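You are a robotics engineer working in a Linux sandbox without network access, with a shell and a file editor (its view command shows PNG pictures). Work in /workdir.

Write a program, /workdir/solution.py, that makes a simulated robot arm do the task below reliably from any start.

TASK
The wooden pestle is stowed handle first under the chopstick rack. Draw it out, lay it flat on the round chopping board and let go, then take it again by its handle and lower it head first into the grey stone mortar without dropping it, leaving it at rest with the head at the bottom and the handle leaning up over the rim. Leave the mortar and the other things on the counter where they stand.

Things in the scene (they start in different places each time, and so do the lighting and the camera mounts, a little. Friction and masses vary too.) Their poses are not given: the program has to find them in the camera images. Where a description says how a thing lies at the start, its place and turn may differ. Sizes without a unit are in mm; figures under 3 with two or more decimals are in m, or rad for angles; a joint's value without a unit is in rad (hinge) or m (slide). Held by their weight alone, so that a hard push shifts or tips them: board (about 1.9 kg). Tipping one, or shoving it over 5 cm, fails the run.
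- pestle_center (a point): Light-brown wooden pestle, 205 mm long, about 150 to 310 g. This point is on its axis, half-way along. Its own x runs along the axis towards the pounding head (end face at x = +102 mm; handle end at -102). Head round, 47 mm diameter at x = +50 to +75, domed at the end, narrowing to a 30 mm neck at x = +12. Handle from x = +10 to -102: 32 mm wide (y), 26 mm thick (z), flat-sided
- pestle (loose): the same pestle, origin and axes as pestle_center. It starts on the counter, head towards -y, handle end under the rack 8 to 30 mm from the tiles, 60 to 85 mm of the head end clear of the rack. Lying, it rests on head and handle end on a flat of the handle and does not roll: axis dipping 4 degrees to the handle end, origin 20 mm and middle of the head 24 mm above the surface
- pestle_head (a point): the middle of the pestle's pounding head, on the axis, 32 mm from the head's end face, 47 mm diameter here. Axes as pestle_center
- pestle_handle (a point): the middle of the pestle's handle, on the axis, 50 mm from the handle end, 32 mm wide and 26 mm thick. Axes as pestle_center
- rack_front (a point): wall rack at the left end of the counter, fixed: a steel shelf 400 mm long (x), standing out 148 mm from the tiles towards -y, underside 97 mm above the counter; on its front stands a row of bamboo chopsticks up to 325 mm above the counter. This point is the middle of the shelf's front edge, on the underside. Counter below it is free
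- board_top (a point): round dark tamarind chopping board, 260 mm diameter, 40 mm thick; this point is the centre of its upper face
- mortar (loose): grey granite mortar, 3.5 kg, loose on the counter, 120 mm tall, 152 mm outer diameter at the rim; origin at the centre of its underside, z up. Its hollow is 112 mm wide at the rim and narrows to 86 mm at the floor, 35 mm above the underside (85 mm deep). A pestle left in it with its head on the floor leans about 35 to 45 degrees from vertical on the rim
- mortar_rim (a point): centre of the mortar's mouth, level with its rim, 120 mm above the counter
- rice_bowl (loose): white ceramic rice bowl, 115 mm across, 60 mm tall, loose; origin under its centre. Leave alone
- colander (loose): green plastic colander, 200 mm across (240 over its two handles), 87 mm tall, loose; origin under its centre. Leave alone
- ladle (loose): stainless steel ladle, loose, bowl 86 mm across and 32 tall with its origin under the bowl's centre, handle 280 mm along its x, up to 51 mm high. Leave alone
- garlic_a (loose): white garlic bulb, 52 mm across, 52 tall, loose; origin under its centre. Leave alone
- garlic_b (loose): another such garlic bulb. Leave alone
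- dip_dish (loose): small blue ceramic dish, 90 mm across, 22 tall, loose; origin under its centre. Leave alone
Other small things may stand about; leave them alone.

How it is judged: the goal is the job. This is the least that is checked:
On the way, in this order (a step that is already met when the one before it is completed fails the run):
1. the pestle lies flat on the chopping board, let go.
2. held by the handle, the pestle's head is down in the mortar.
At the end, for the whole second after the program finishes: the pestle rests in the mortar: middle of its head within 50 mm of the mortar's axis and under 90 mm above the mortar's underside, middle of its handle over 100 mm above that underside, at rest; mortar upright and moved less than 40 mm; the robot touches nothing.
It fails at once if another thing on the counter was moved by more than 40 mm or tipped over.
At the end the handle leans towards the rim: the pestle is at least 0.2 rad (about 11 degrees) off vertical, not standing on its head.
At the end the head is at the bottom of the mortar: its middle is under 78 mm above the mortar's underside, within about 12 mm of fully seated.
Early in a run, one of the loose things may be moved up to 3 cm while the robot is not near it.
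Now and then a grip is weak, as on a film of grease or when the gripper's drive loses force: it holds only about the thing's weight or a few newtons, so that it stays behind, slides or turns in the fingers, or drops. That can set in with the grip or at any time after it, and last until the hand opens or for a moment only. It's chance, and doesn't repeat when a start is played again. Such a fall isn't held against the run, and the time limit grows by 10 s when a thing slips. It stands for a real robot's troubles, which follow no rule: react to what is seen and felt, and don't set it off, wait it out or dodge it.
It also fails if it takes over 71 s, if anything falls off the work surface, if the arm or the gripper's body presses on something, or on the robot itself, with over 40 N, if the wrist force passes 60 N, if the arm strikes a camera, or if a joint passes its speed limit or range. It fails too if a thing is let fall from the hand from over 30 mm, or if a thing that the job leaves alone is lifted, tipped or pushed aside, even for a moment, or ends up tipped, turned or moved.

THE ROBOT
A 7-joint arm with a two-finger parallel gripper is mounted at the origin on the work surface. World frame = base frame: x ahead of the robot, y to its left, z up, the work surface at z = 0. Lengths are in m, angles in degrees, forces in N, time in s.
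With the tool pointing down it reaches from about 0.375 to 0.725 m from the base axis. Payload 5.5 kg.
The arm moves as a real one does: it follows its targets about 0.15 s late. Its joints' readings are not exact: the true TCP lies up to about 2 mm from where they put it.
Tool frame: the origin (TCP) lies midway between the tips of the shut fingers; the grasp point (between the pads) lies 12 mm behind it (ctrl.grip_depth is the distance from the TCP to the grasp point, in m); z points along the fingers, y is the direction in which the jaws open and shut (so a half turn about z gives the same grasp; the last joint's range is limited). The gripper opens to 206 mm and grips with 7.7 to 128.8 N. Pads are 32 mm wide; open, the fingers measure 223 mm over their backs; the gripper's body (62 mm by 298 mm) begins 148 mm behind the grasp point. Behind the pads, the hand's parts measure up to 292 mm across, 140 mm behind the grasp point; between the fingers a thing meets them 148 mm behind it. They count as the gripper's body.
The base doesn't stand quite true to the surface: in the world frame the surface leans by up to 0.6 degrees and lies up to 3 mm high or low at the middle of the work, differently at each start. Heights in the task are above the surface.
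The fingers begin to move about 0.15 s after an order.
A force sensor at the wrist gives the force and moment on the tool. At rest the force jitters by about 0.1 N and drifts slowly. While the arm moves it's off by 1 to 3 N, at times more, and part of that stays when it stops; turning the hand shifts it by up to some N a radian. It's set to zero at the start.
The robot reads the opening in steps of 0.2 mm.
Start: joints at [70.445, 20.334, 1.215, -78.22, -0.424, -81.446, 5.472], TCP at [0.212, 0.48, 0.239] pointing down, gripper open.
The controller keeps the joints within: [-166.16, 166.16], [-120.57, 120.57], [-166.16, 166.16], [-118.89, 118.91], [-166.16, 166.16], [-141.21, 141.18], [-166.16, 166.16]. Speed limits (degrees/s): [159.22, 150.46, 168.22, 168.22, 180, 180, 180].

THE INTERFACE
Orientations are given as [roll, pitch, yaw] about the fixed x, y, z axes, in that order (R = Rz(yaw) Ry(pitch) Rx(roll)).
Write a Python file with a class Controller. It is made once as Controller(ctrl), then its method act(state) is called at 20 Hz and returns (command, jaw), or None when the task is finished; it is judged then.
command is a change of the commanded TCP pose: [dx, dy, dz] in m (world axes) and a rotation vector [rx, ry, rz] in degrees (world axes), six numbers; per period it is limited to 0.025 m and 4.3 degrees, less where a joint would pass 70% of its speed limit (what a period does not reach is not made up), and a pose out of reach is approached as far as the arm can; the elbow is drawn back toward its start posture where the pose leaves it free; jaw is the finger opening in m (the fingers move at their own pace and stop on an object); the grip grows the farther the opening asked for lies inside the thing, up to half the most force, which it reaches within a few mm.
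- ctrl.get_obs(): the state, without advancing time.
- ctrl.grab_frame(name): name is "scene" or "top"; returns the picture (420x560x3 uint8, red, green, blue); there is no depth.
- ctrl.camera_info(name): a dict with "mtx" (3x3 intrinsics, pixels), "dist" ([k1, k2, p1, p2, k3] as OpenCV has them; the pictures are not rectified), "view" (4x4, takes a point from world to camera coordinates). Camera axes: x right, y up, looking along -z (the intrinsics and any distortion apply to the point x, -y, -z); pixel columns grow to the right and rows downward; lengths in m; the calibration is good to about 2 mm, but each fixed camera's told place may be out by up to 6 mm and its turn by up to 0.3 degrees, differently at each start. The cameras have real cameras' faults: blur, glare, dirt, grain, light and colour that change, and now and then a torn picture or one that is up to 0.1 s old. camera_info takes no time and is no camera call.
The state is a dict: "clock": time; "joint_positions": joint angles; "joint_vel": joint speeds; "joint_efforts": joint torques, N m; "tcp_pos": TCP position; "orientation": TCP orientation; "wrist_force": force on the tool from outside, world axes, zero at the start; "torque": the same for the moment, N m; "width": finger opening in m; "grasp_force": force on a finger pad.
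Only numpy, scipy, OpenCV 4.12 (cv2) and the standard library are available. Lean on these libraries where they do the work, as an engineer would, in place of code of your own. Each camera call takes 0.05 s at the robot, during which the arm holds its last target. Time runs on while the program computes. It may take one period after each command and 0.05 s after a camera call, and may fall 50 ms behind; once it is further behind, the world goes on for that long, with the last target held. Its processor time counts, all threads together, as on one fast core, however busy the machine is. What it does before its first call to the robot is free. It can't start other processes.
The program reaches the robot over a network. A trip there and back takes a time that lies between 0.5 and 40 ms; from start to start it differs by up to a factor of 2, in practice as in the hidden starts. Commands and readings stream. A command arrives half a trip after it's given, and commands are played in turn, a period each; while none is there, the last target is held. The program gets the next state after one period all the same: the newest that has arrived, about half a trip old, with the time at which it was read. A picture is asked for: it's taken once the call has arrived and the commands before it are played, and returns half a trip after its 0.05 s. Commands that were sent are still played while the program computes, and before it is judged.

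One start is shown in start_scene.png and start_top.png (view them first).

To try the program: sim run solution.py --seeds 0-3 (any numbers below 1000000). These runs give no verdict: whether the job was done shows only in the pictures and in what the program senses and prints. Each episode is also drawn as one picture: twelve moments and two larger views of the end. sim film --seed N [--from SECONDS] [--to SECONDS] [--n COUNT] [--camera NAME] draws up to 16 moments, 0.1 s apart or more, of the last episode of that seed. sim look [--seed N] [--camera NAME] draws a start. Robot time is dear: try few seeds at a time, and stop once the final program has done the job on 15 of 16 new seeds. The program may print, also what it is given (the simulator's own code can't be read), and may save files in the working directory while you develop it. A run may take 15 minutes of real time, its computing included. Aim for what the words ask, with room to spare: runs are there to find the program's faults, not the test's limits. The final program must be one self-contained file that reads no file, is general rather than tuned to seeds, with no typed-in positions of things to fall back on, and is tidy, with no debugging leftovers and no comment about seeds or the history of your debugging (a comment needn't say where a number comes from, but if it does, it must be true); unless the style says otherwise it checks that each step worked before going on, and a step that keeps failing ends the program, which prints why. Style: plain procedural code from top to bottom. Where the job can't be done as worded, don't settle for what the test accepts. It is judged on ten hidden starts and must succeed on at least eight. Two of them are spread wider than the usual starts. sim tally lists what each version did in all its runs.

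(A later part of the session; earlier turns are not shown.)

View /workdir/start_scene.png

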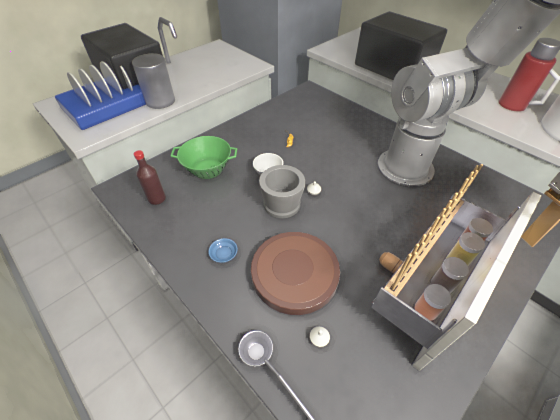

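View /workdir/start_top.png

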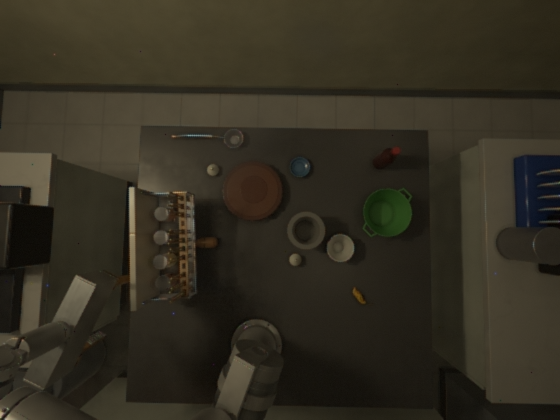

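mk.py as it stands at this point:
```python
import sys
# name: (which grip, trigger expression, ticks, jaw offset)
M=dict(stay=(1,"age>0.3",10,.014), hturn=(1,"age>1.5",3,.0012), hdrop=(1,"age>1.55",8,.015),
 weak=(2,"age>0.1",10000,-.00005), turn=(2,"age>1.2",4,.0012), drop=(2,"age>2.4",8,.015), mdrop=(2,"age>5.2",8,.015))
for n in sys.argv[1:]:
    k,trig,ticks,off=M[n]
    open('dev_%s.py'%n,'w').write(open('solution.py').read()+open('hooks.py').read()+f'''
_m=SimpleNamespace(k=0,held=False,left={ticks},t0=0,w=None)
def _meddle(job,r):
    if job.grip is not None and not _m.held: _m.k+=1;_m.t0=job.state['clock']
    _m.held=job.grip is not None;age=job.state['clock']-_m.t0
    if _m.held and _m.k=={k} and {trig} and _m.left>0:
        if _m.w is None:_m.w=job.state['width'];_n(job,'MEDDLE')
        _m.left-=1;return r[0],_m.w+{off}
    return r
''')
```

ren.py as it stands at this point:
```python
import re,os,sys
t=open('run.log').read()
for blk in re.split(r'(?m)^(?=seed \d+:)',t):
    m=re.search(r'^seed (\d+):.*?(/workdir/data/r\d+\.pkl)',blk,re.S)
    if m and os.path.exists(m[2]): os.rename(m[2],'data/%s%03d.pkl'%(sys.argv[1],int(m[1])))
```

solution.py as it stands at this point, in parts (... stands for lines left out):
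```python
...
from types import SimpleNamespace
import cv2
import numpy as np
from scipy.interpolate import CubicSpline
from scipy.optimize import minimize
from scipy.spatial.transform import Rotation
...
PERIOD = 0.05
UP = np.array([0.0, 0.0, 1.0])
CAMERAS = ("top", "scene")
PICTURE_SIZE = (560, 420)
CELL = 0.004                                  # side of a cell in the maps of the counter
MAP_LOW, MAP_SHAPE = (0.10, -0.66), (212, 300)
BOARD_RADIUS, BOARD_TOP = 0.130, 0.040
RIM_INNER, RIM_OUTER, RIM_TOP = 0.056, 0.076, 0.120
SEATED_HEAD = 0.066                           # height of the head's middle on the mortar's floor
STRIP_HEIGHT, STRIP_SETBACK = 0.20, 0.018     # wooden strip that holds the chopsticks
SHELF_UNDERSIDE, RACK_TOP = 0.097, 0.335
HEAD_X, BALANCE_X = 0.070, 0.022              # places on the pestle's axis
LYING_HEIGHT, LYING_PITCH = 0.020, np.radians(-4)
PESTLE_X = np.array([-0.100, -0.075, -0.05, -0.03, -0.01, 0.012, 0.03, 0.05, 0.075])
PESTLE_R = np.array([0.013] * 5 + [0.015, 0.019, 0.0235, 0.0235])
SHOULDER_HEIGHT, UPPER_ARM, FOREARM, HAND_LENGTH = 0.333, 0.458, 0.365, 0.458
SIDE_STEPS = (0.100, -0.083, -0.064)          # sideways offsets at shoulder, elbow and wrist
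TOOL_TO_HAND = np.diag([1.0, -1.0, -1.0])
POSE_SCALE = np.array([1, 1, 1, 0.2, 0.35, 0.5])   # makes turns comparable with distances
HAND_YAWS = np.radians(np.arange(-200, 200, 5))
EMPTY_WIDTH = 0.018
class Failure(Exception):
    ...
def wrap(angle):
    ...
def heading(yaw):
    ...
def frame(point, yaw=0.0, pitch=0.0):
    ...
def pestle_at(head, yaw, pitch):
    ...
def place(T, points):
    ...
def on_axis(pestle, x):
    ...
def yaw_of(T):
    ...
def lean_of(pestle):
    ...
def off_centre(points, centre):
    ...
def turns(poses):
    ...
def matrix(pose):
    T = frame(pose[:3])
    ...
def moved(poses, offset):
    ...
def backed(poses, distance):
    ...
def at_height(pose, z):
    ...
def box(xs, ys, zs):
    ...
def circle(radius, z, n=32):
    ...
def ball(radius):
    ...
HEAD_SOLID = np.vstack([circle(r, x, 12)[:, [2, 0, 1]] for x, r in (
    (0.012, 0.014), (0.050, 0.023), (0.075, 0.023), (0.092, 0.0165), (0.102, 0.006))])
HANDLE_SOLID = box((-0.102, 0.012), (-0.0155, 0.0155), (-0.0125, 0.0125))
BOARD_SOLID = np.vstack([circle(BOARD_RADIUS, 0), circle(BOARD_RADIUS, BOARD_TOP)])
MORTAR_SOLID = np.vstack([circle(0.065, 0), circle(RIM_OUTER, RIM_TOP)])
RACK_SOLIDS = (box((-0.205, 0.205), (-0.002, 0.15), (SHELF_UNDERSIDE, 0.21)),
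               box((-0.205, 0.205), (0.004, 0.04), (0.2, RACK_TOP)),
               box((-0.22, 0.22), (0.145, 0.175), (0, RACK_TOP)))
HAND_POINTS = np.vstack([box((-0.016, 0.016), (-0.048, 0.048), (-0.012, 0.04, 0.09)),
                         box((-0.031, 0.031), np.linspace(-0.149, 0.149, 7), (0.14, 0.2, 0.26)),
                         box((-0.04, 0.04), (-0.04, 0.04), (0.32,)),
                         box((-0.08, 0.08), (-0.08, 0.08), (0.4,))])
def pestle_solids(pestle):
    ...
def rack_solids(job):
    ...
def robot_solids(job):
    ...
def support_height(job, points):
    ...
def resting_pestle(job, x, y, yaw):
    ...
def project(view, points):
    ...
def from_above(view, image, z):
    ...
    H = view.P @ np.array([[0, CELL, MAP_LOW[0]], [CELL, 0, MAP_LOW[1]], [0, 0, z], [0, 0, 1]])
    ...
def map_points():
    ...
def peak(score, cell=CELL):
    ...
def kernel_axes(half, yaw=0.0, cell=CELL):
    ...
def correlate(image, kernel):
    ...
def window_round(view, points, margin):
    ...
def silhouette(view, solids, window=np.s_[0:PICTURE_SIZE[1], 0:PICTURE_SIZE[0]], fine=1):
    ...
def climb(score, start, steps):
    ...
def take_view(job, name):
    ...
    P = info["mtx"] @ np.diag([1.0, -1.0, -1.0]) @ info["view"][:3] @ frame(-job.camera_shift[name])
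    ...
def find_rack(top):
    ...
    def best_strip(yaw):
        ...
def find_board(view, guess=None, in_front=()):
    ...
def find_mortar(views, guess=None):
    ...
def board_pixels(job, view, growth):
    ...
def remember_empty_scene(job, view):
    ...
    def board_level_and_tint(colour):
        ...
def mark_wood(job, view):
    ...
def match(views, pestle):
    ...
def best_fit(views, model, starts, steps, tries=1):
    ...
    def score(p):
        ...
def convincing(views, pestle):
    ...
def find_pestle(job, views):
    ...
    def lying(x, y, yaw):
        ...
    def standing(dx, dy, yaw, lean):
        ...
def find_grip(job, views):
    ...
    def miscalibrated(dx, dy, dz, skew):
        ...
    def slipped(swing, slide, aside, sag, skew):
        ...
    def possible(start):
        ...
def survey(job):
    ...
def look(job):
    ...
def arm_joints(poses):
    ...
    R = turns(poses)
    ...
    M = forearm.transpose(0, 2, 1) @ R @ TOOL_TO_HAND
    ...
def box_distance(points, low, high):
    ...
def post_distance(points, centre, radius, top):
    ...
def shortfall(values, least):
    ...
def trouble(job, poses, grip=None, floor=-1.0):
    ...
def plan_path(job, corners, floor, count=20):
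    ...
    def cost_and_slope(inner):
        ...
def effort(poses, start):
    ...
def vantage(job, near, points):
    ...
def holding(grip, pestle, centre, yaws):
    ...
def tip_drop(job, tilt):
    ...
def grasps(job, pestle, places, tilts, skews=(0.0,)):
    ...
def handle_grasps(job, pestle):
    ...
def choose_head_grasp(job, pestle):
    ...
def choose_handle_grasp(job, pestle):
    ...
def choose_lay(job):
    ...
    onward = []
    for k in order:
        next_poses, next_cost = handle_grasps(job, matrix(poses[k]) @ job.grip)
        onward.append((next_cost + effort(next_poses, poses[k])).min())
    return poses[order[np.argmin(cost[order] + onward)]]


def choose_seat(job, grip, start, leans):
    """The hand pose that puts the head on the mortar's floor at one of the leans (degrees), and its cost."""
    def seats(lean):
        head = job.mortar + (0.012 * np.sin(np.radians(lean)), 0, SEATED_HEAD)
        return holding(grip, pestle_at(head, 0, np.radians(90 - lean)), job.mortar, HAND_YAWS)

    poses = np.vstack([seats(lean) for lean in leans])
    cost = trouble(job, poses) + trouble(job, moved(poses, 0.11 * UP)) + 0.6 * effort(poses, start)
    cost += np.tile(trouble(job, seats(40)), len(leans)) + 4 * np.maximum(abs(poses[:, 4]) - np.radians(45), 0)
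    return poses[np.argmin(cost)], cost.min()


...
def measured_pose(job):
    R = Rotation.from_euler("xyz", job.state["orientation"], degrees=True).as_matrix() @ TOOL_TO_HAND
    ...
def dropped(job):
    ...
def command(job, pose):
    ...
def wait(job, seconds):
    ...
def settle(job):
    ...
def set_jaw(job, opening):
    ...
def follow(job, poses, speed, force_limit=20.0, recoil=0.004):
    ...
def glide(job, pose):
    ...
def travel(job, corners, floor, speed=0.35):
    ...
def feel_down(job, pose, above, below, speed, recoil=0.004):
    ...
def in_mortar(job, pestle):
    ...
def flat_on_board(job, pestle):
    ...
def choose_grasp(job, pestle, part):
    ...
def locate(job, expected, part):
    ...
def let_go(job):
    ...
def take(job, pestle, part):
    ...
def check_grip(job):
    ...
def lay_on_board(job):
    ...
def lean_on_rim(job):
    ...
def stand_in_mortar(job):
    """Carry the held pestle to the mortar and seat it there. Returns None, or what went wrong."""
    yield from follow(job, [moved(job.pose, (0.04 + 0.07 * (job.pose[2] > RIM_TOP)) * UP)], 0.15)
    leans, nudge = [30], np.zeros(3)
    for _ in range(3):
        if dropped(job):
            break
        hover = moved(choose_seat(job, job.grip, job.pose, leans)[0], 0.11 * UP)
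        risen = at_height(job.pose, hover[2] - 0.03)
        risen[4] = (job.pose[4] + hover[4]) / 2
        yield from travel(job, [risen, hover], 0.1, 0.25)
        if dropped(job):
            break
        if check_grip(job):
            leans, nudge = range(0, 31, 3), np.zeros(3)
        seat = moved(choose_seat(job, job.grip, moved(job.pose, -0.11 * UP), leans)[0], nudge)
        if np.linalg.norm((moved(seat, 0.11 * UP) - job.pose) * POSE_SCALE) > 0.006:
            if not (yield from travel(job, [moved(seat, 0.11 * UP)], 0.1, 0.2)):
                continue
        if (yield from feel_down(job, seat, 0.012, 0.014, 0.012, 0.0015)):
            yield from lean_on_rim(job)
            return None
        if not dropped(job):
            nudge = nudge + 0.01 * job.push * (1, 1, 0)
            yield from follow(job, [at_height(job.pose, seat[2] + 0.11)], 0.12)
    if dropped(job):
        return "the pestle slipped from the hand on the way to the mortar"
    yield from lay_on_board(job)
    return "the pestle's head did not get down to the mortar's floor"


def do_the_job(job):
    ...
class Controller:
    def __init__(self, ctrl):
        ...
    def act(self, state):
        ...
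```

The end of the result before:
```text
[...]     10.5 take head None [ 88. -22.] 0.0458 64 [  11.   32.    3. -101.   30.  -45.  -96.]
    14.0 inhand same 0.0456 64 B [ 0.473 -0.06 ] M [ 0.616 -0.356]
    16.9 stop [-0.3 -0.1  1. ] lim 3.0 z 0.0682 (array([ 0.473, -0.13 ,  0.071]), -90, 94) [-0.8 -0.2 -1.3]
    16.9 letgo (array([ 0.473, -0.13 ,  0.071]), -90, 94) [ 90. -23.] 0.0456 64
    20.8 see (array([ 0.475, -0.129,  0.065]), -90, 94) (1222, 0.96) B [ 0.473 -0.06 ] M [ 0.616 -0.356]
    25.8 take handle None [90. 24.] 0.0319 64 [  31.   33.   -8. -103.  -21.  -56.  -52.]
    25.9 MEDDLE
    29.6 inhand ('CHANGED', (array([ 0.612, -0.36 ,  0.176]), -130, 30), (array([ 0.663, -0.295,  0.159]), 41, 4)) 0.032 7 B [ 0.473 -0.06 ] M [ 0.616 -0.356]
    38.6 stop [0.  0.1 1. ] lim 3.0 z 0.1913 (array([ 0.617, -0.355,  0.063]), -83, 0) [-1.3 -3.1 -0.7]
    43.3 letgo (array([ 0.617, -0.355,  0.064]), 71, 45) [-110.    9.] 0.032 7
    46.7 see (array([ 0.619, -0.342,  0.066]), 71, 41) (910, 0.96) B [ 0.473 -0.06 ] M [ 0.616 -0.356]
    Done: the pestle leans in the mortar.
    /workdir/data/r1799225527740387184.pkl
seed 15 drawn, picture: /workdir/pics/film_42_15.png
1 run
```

```bash
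cd /workdir; python3 - <<'E'
s=open('solution.py').read()
s=s.replace("def choose_seat(job, grip, start, leans):","def choose_seat(job, grip, start, leans, reluctance=0.6):").replace("+ 0.6 * effort(poses, start)","+ reluctance * effort(poses, start)")
s=s.replace("moved(job.pose, -0.11 * UP), leans)[0]","moved(job.pose, -0.11 * UP), leans, 3.0)[0]").replace("0.012, 0.0015)","0.012, 0.0035)")
open('solution.py','w').write(s)
E
python3 mk.py hturn turn drop mdrop hdrop; (sim run dev_hturn.py --seeds 16; sim run dev_turn.py --seeds 17; sim run dev_drop.py --seeds 18; sim run dev_mdrop.py --seeds 19; sim run dev_hdrop.py --seeds 10) | tee run.log; python3 ren.py d
```

```text
seed 16: ran (26.71 s, 2.76 s of it while the program computed)
  peaks (forces smoothed over 0.04 s; joint_speed as a share of its limit): {'wrist_N': 41.4, 'joint_speed': 0.56}
  printed:
    0.1 see (array([0.503, 0.208, 0.025]), -59, 94) (550, 0.97) B [ 0.615 -0.029] M [ 0.6   -0.248]
    5.7 see (array([0.503, 0.209, 0.025]), -60, 94) (600, 0.97) B [ 0.606 -0.048] M [ 0.6   -0.248]
    11.7 take head None [120. -25.] 0.0456 64 [   3.   41.    9.  -85.   19.  -65. -120.]
    13.2 MEDDLE
    15.0 inhand ('CHANGED', (array([ 0.636, -0.111,  0.104]), -65, 94), (array([ 0.635, -0.105,  0.101]), -64, 109)) 0.0458 48 B [ 0.606 -0.048] M [ 0.6   -0.248]
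    18.3 stop [0. 0. 1.] lim 7.0 z 0.0817 (array([ 0.615, -0.114,  0.077]), -82, 94) [ 1.9  2.5 -3.6]
    18.3 inhand same 0.0456 65 B [ 0.606 -0.048] M [ 0.6   -0.248]
    19.9 inhand same 0.0456 64 B [ 0.606 -0.048] M [ 0.6   -0.248]
    21.6 stop [0.  0.1 1. ] lim 7.0 z 0.0799 (array([ 0.615, -0.113,  0.075]), -82, 94) [0.6 3.4 4.4]
    21.6 inhand same 0.0456 68 B [ 0.606 -0.048] M [ 0.6   -0.248]
    23.1 inhand same 0.0456 64 B [ 0.606 -0.048] M [ 0.6   -0.248]
    24.8 stop [0.1 0.1 1. ] lim 7.0 z 0.0799 (array([ 0.615, -0.115,  0.076]), -83, 94) [ 6.2 10.5 19. ]
    24.8 inhand same 0.0456 77 B [ 0.606 -0.048] M [ 0.6   -0.248]
    Giving up: the pestle cannot be brought down flat on the board.
    /workdir/data/r1799225618958428196.pkl
seed 16 drawn, picture: /workdir/pics/film_43_16.png
1 run
seed 17: ran (51.75 s, 3.31 s of it while the program computed)
  peaks (forces smoothed over 0.04 s; joint_speed as a share of its limit): {'wrist_N': 47.85, 'joint_speed': 0.6}
  printed:
    0.1 see (array([0.438, 0.271, 0.025]), -75, 94) (512, 0.98) B [0.455 0.022] M [ 0.64  -0.256]
    1.6 stop [ 0.6 -0.8 -0.1] lim 20.0 z 0.2502  [-1.9 -7.1 -8. ]
    5.0 see (array([0.437, 0.272, 0.025]), -76, 94) (440, 0.99) B [0.455 0.006] M [ 0.64  -0.256]
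    10.5 take head None [104. -30.] 0.0464 62 [   7.   34.    5. -101.   35.  -52. -117.]
    13.8 inhand same 0.0464 63 B [0.455 0.006] M [ 0.644 -0.256]
    17.3 stop [ 0.1 -0.2  1. ] lim 3.0 z 0.0632 (array([ 0.478, -0.059,  0.063]), -70, 94) [-1.3 -0.4 -0.7]
    17.3 letgo (array([ 0.478, -0.059,  0.063]), -70, 94) [110. -30.] 0.0464 63
    21.3 see (array([ 0.478, -0.059,  0.065]), -74, 94) (1235, 0.9) B [0.455 0.006] M [ 0.64  -0.256]
    26.6 take handle None [106.  24.] 0.0317 64 [  45.   30.  -11. -111.  -23.  -50.  -55.]
    27.8 MEDDLE
    28.9 stop DROPPED lim 20.0 z 0.1905 (array([ 0.521, -0.144,  0.148]), -88, 72) [-0.7 -0.1  0.4]
    28.9 letgo (array([ 0.521, -0.144,  0.148]), -88, 72) [92.  2.] 0.0005 0
    Trying again: the pestle slipped from the hand on the way to the mortar.
    31.9 see (array([ 0.497, -0.082,  0.065]), -71, 94) (1127, 0.91) B [0.455 0.006] M [ 0.64  -0.256]
    36.8 take handle None [109.  24.] 0.0319 64 [  43.   29.  -13. -113.  -24.  -46.  -60.]
    40.4 inhand same 0.0319 64 B [0.455 0.006] M [ 0.64  -0.256]
    44.6 stop [0.1 0.1 1. ] lim 3.0 z 0.1812 (array([ 0.639, -0.26 ,  0.069]), -115, 30) [ 0.5 -0.5  2.9]
    46.9 stop [-0.3 -0.5  0.8] lim 3.6 z 0.1701 (array([ 0.638, -0.263,  0.075]), -115, 41) [ 0.1  0.3 -1.7]
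    46.9 letgo (array([ 0.638, -0.263,  0.075]), -115, 41) [ 65. -29.] 0.0319 64
    49.8 see (array([ 0.626, -0.268,  0.066]), -116, 42) (512, 0.97) B [0.455 0.006] M [ 0.64  -0.252]
    Done: the pestle leans in the mortar.
    /workdir/data/r1799225715370362795.pkl
seed 17 drawn, picture: /workdir/pics/film_44_17.png
1 run
seed 18: ran (53.88 s, 3.42 s of it while the program computed)
  peaks (forces smoothed over 0.04 s; joint_speed as a share of its limit): {'wrist_N': 8.07, 'joint_speed': 0.57}
  printed:
    0.1 see (array([0.458, 0.289, 0.025]), -103, 94) (179, 1.0) B [ 0.599 -0.068] M [ 0.496 -0.396]
    5.1 see (array([0.457, 0.289, 0.025]), -101, 94) (179, 0.99) B [ 0.602 -0.038] M [ 0.496 -0.396]
    10.2 take head None [ 79. -25.] 0.0458 64 [  20.   29.   -2. -109.   41.  -36.  -93.]
    14.5 inhand same 0.0458 64 B [ 0.602 -0.038] M [ 0.496 -0.396]
    17.9 stop [-0.2  0.   1. ] lim 3.0 z 0.066 (array([ 0.574, -0.102,  0.068]), -115, 94) [ 0.6  1.  -2.5]
    17.9 letgo (array([ 0.574, -0.102,  0.068]), -115, 94) [ 65. -25.] 0.0458 64
    21.1 see (array([ 0.575, -0.1  ,  0.065]), -118, 94) (1199, 0.96) B [ 0.602 -0.038] M [ 0.496 -0.396]
    26.3 take handle None [62. 24.] 0.0317 64 [ 15.  56.   5. -53. -20. -89. -40.]
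    28.7 MEDDLE
    30.3 stop DROPPED lim 20.0 z 0.2842 (array([ 0.492, -0.4  ,  0.175]), -120, 30) [1.1 1.5 0.3]
    30.3 letgo (array([ 0.492, -0.4  ,  0.175]), -120, 30) [ 60. -40.] 0.0005 0
    Trying again: the pestle slipped from the hand on the way to the mortar.
    33.5 see (array([ 0.66 , -0.2  ,  0.025]), 30, 94) (976, 0.99) B [ 0.602 -0.038] M [ 0.496 -0.392]
    38.8 take handle None [ 30. -24.] 0.0319 64 [-41.  35.   8. -96.  27. -42. -84.]
    41.7 inhand same 0.0317 64 B [ 0.602 -0.038] M [ 0.496 -0.392]
    46.5 stop [-0.1 -0.2  1. ] lim 3.0 z 0.1575 (array([ 0.5  , -0.387,  0.062]), 40, 30) [-0.6 -0.2 -1. ]
    49.1 stop [0.6 0.2 0.8] lim 3.6 z 0.1449 (array([ 0.502, -0.389,  0.068]), 40, 44) [ 0.5 -0.4 -2.6]
    49.1 letgo (array([ 0.502, -0.389,  0.068]), 40, 44) [40. 26.] 0.0317 64
    51.9 see (array([ 0.505, -0.384,  0.066]), 40, 45) (822, 0.97) B [ 0.602 -0.038] M [ 0.496 -0.392]
    Done: the pestle leans in the mortar.
    /workdir/data/r1799225798122477271.pkl
seed 18 drawn, picture: /workdir/pics/film_45_18.png
1 run
seed 19: ran (52.73 s, 3.18 s of it while the program computed)
  peaks (forces smoothed over 0.04 s; joint_speed as a share of its limit): {'wrist_N': 15.52, 'joint_speed': 0.56}
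  printed:
    0.1 see (array([0.414, 0.291, 0.025]), -93, 94) (203, 1.0) B [ 0.468 -0.079] M [ 0.66 -0.22]
    5.0 see (array([0.414, 0.291, 0.025]), -93, 94) (203, 1.0) B [ 0.485 -0.067] M [ 0.66 -0.22]
    10.2 take head None [ 87. -20.] 0.046 64 [  26.   27.   -3. -110.   32.  -38.  -88.]
    14.6 inhand same 0.046 64 B [ 0.485 -0.067] M [ 0.66 -0.22]
    18.2 stop [ 0.  -0.2  1. ] lim 3.0 z 0.0638 (array([ 0.461, -0.133,  0.063]), -110, 94) [ 0.2  0.1 -0.9]
    18.2 letgo (array([ 0.461, -0.133,  0.063]), -110, 94) [ 70. -20.] 0.046 64
    22.0 see (array([ 0.462, -0.133,  0.065]), -112, 94) (1115, 0.88) B [ 0.485 -0.067] M [ 0.66 -0.22]
    26.9 take handle None [68. 24.] 0.0317 64 [ 21.  41.  -3. -87. -17. -70. -41.]
    30.4 inhand same 0.0317 64 B [ 0.485 -0.067] M [ 0.66 -0.22]
    32.2 MEDDLE
    33.1 stop DROPPED lim 7.0 z 0.1859 (array([ 0.657, -0.226,  0.078]), -115, 30) [0.1 0.2 0.7]
    33.1 letgo (array([ 0.657, -0.226,  0.078]), -115, 30) [ 65. -40.] 0.0005 0
    Trying again: the pestle slipped from the hand on the way to the mortar.
    36.0 see (array([ 0.652, -0.235,  0.066]), -122, 44) (501, 0.98) B [ 0.485 -0.067] M [ 0.66  -0.216]
    41.0 take handle None [ 58. -26.] 0.0319 64 [-35.  41.  18. -62.  15. -74. -83.]
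    43.1 inhand same 0.0319 64 B [ 0.485 -0.067] M [ 0.66 -0.22]
    47.3 stop [0.  0.1 1. ] lim 3.0 z 0.175 (array([ 0.657, -0.223,  0.068]), -125, 30) [ 0.8 -0.9  6.7]
    48.0 stop [ 0.2 -0.1  1. ] lim 3.6 z 0.1719 (array([ 0.656, -0.225,  0.068]), -126, 30) [-0.1 -0.4  0. ]
    48.0 letgo (array([ 0.656, -0.225,  0.068]), -126, 30) [ 54. -40.] 0.0319 64
    50.7 see (array([ 0.651, -0.235,  0.066]), -124, 43) (493, 0.98) B [ 0.485 -0.067] M [ 0.66  -0.216]
    Done: the pestle leans in the mortar.
    /workdir/data/r1799225882316452545.pkl
seed 19 drawn, picture: /workdir/pics/film_46_19.png
1 run
seed 10: ran (52.63 s, 3.2 s of it while the program computed)
  peaks (forces smoothed over 0.04 s; joint_speed as a share of its limit): {'wrist_N': 16.44, 'joint_speed': 0.5}
  printed:
    0.1 see (array([0.517, 0.236, 0.025]), -73, 94) (552, 0.99) B [0.461 0.042] M [ 0.388 -0.232]
    5.2 see (array([0.518, 0.236, 0.025]), -69, 94) (590, 0.99) B [0.467 0.02 ] M [ 0.388 -0.228]
    10.7 take head None [111. -20.] 0.0456 64 [   9.   38.    7.  -88.   19.  -58. -106.]
    12.3 MEDDLE
    13.3 stop DROPPED lim 20.0 z 0.0977 (array([ 0.51 , -0.019,  0.102]), -62, 94) [-0.1 -2.3 -0.5]
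    13.3 letgo (array([ 0.51 , -0.019,  0.102]), -62, 94) [119. -20.] 0.0005 0
    Trying again: the pestle slipped from the hand on the way to the board.
    17.1 see (array([0.549, 0.126, 0.062]), -99, 106) (1431, 0.96) B [0.467 0.02 ] M [ 0.388 -0.232]
    22.4 take head None [ 81. -20.] 0.0458 64 [ -0.  31.   4. -95.  23. -53. -92.]
    24.9 inhand same 0.0458 64 B [0.467 0.02 ] M [ 0.388 -0.232]
    28.3 stop [ 0.  -0.2  1. ] lim 3.0 z 0.0673 (array([ 0.465, -0.049,  0.064]), -90, 94) [ 0.3 -0.  -0.5]
    28.3 letgo (array([ 0.465, -0.049,  0.064]), -90, 94) [ 90. -32.] 0.0458 64
    32.3 see (array([ 0.467, -0.046,  0.065]), -89, 94) (1257, 0.96) B [0.467 0.02 ] M [ 0.388 -0.232]
    38.0 take handle None [91. 24.] 0.0319 64 [  37.   34.   -7. -101.  -20.  -59.  -48.]
    41.6 inhand same 0.0319 64 B [0.467 0.02 ] M [ 0.388 -0.228]
    45.9 stop [0.1 0.1 1. ] lim 3.0 z 0.1648 (array([ 0.389, -0.233,  0.068]), -95, 30) [-1.1 -0.9  2.6]
    47.9 stop [-0.2 -0.6  0.8] lim 3.6 z 0.1572 (array([ 0.388, -0.235,  0.074]), -95, 39) [ 0.2 -0.4 -2.2]
    47.9 letgo (array([ 0.388, -0.235,  0.074]), -95, 39) [ 85. -31.] 0.0319 64
    50.6 see (array([ 0.387, -0.249,  0.066]), -94, 43) (567, 0.97) B [0.467 0.02 ] M [ 0.388 -0.228]
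    Done: the pestle leans in the mortar.
    /workdir/data/r1799225964849381779.pkl
seed 10 drawn, picture: /workdir/pics/film_47_10.png
1 run
```

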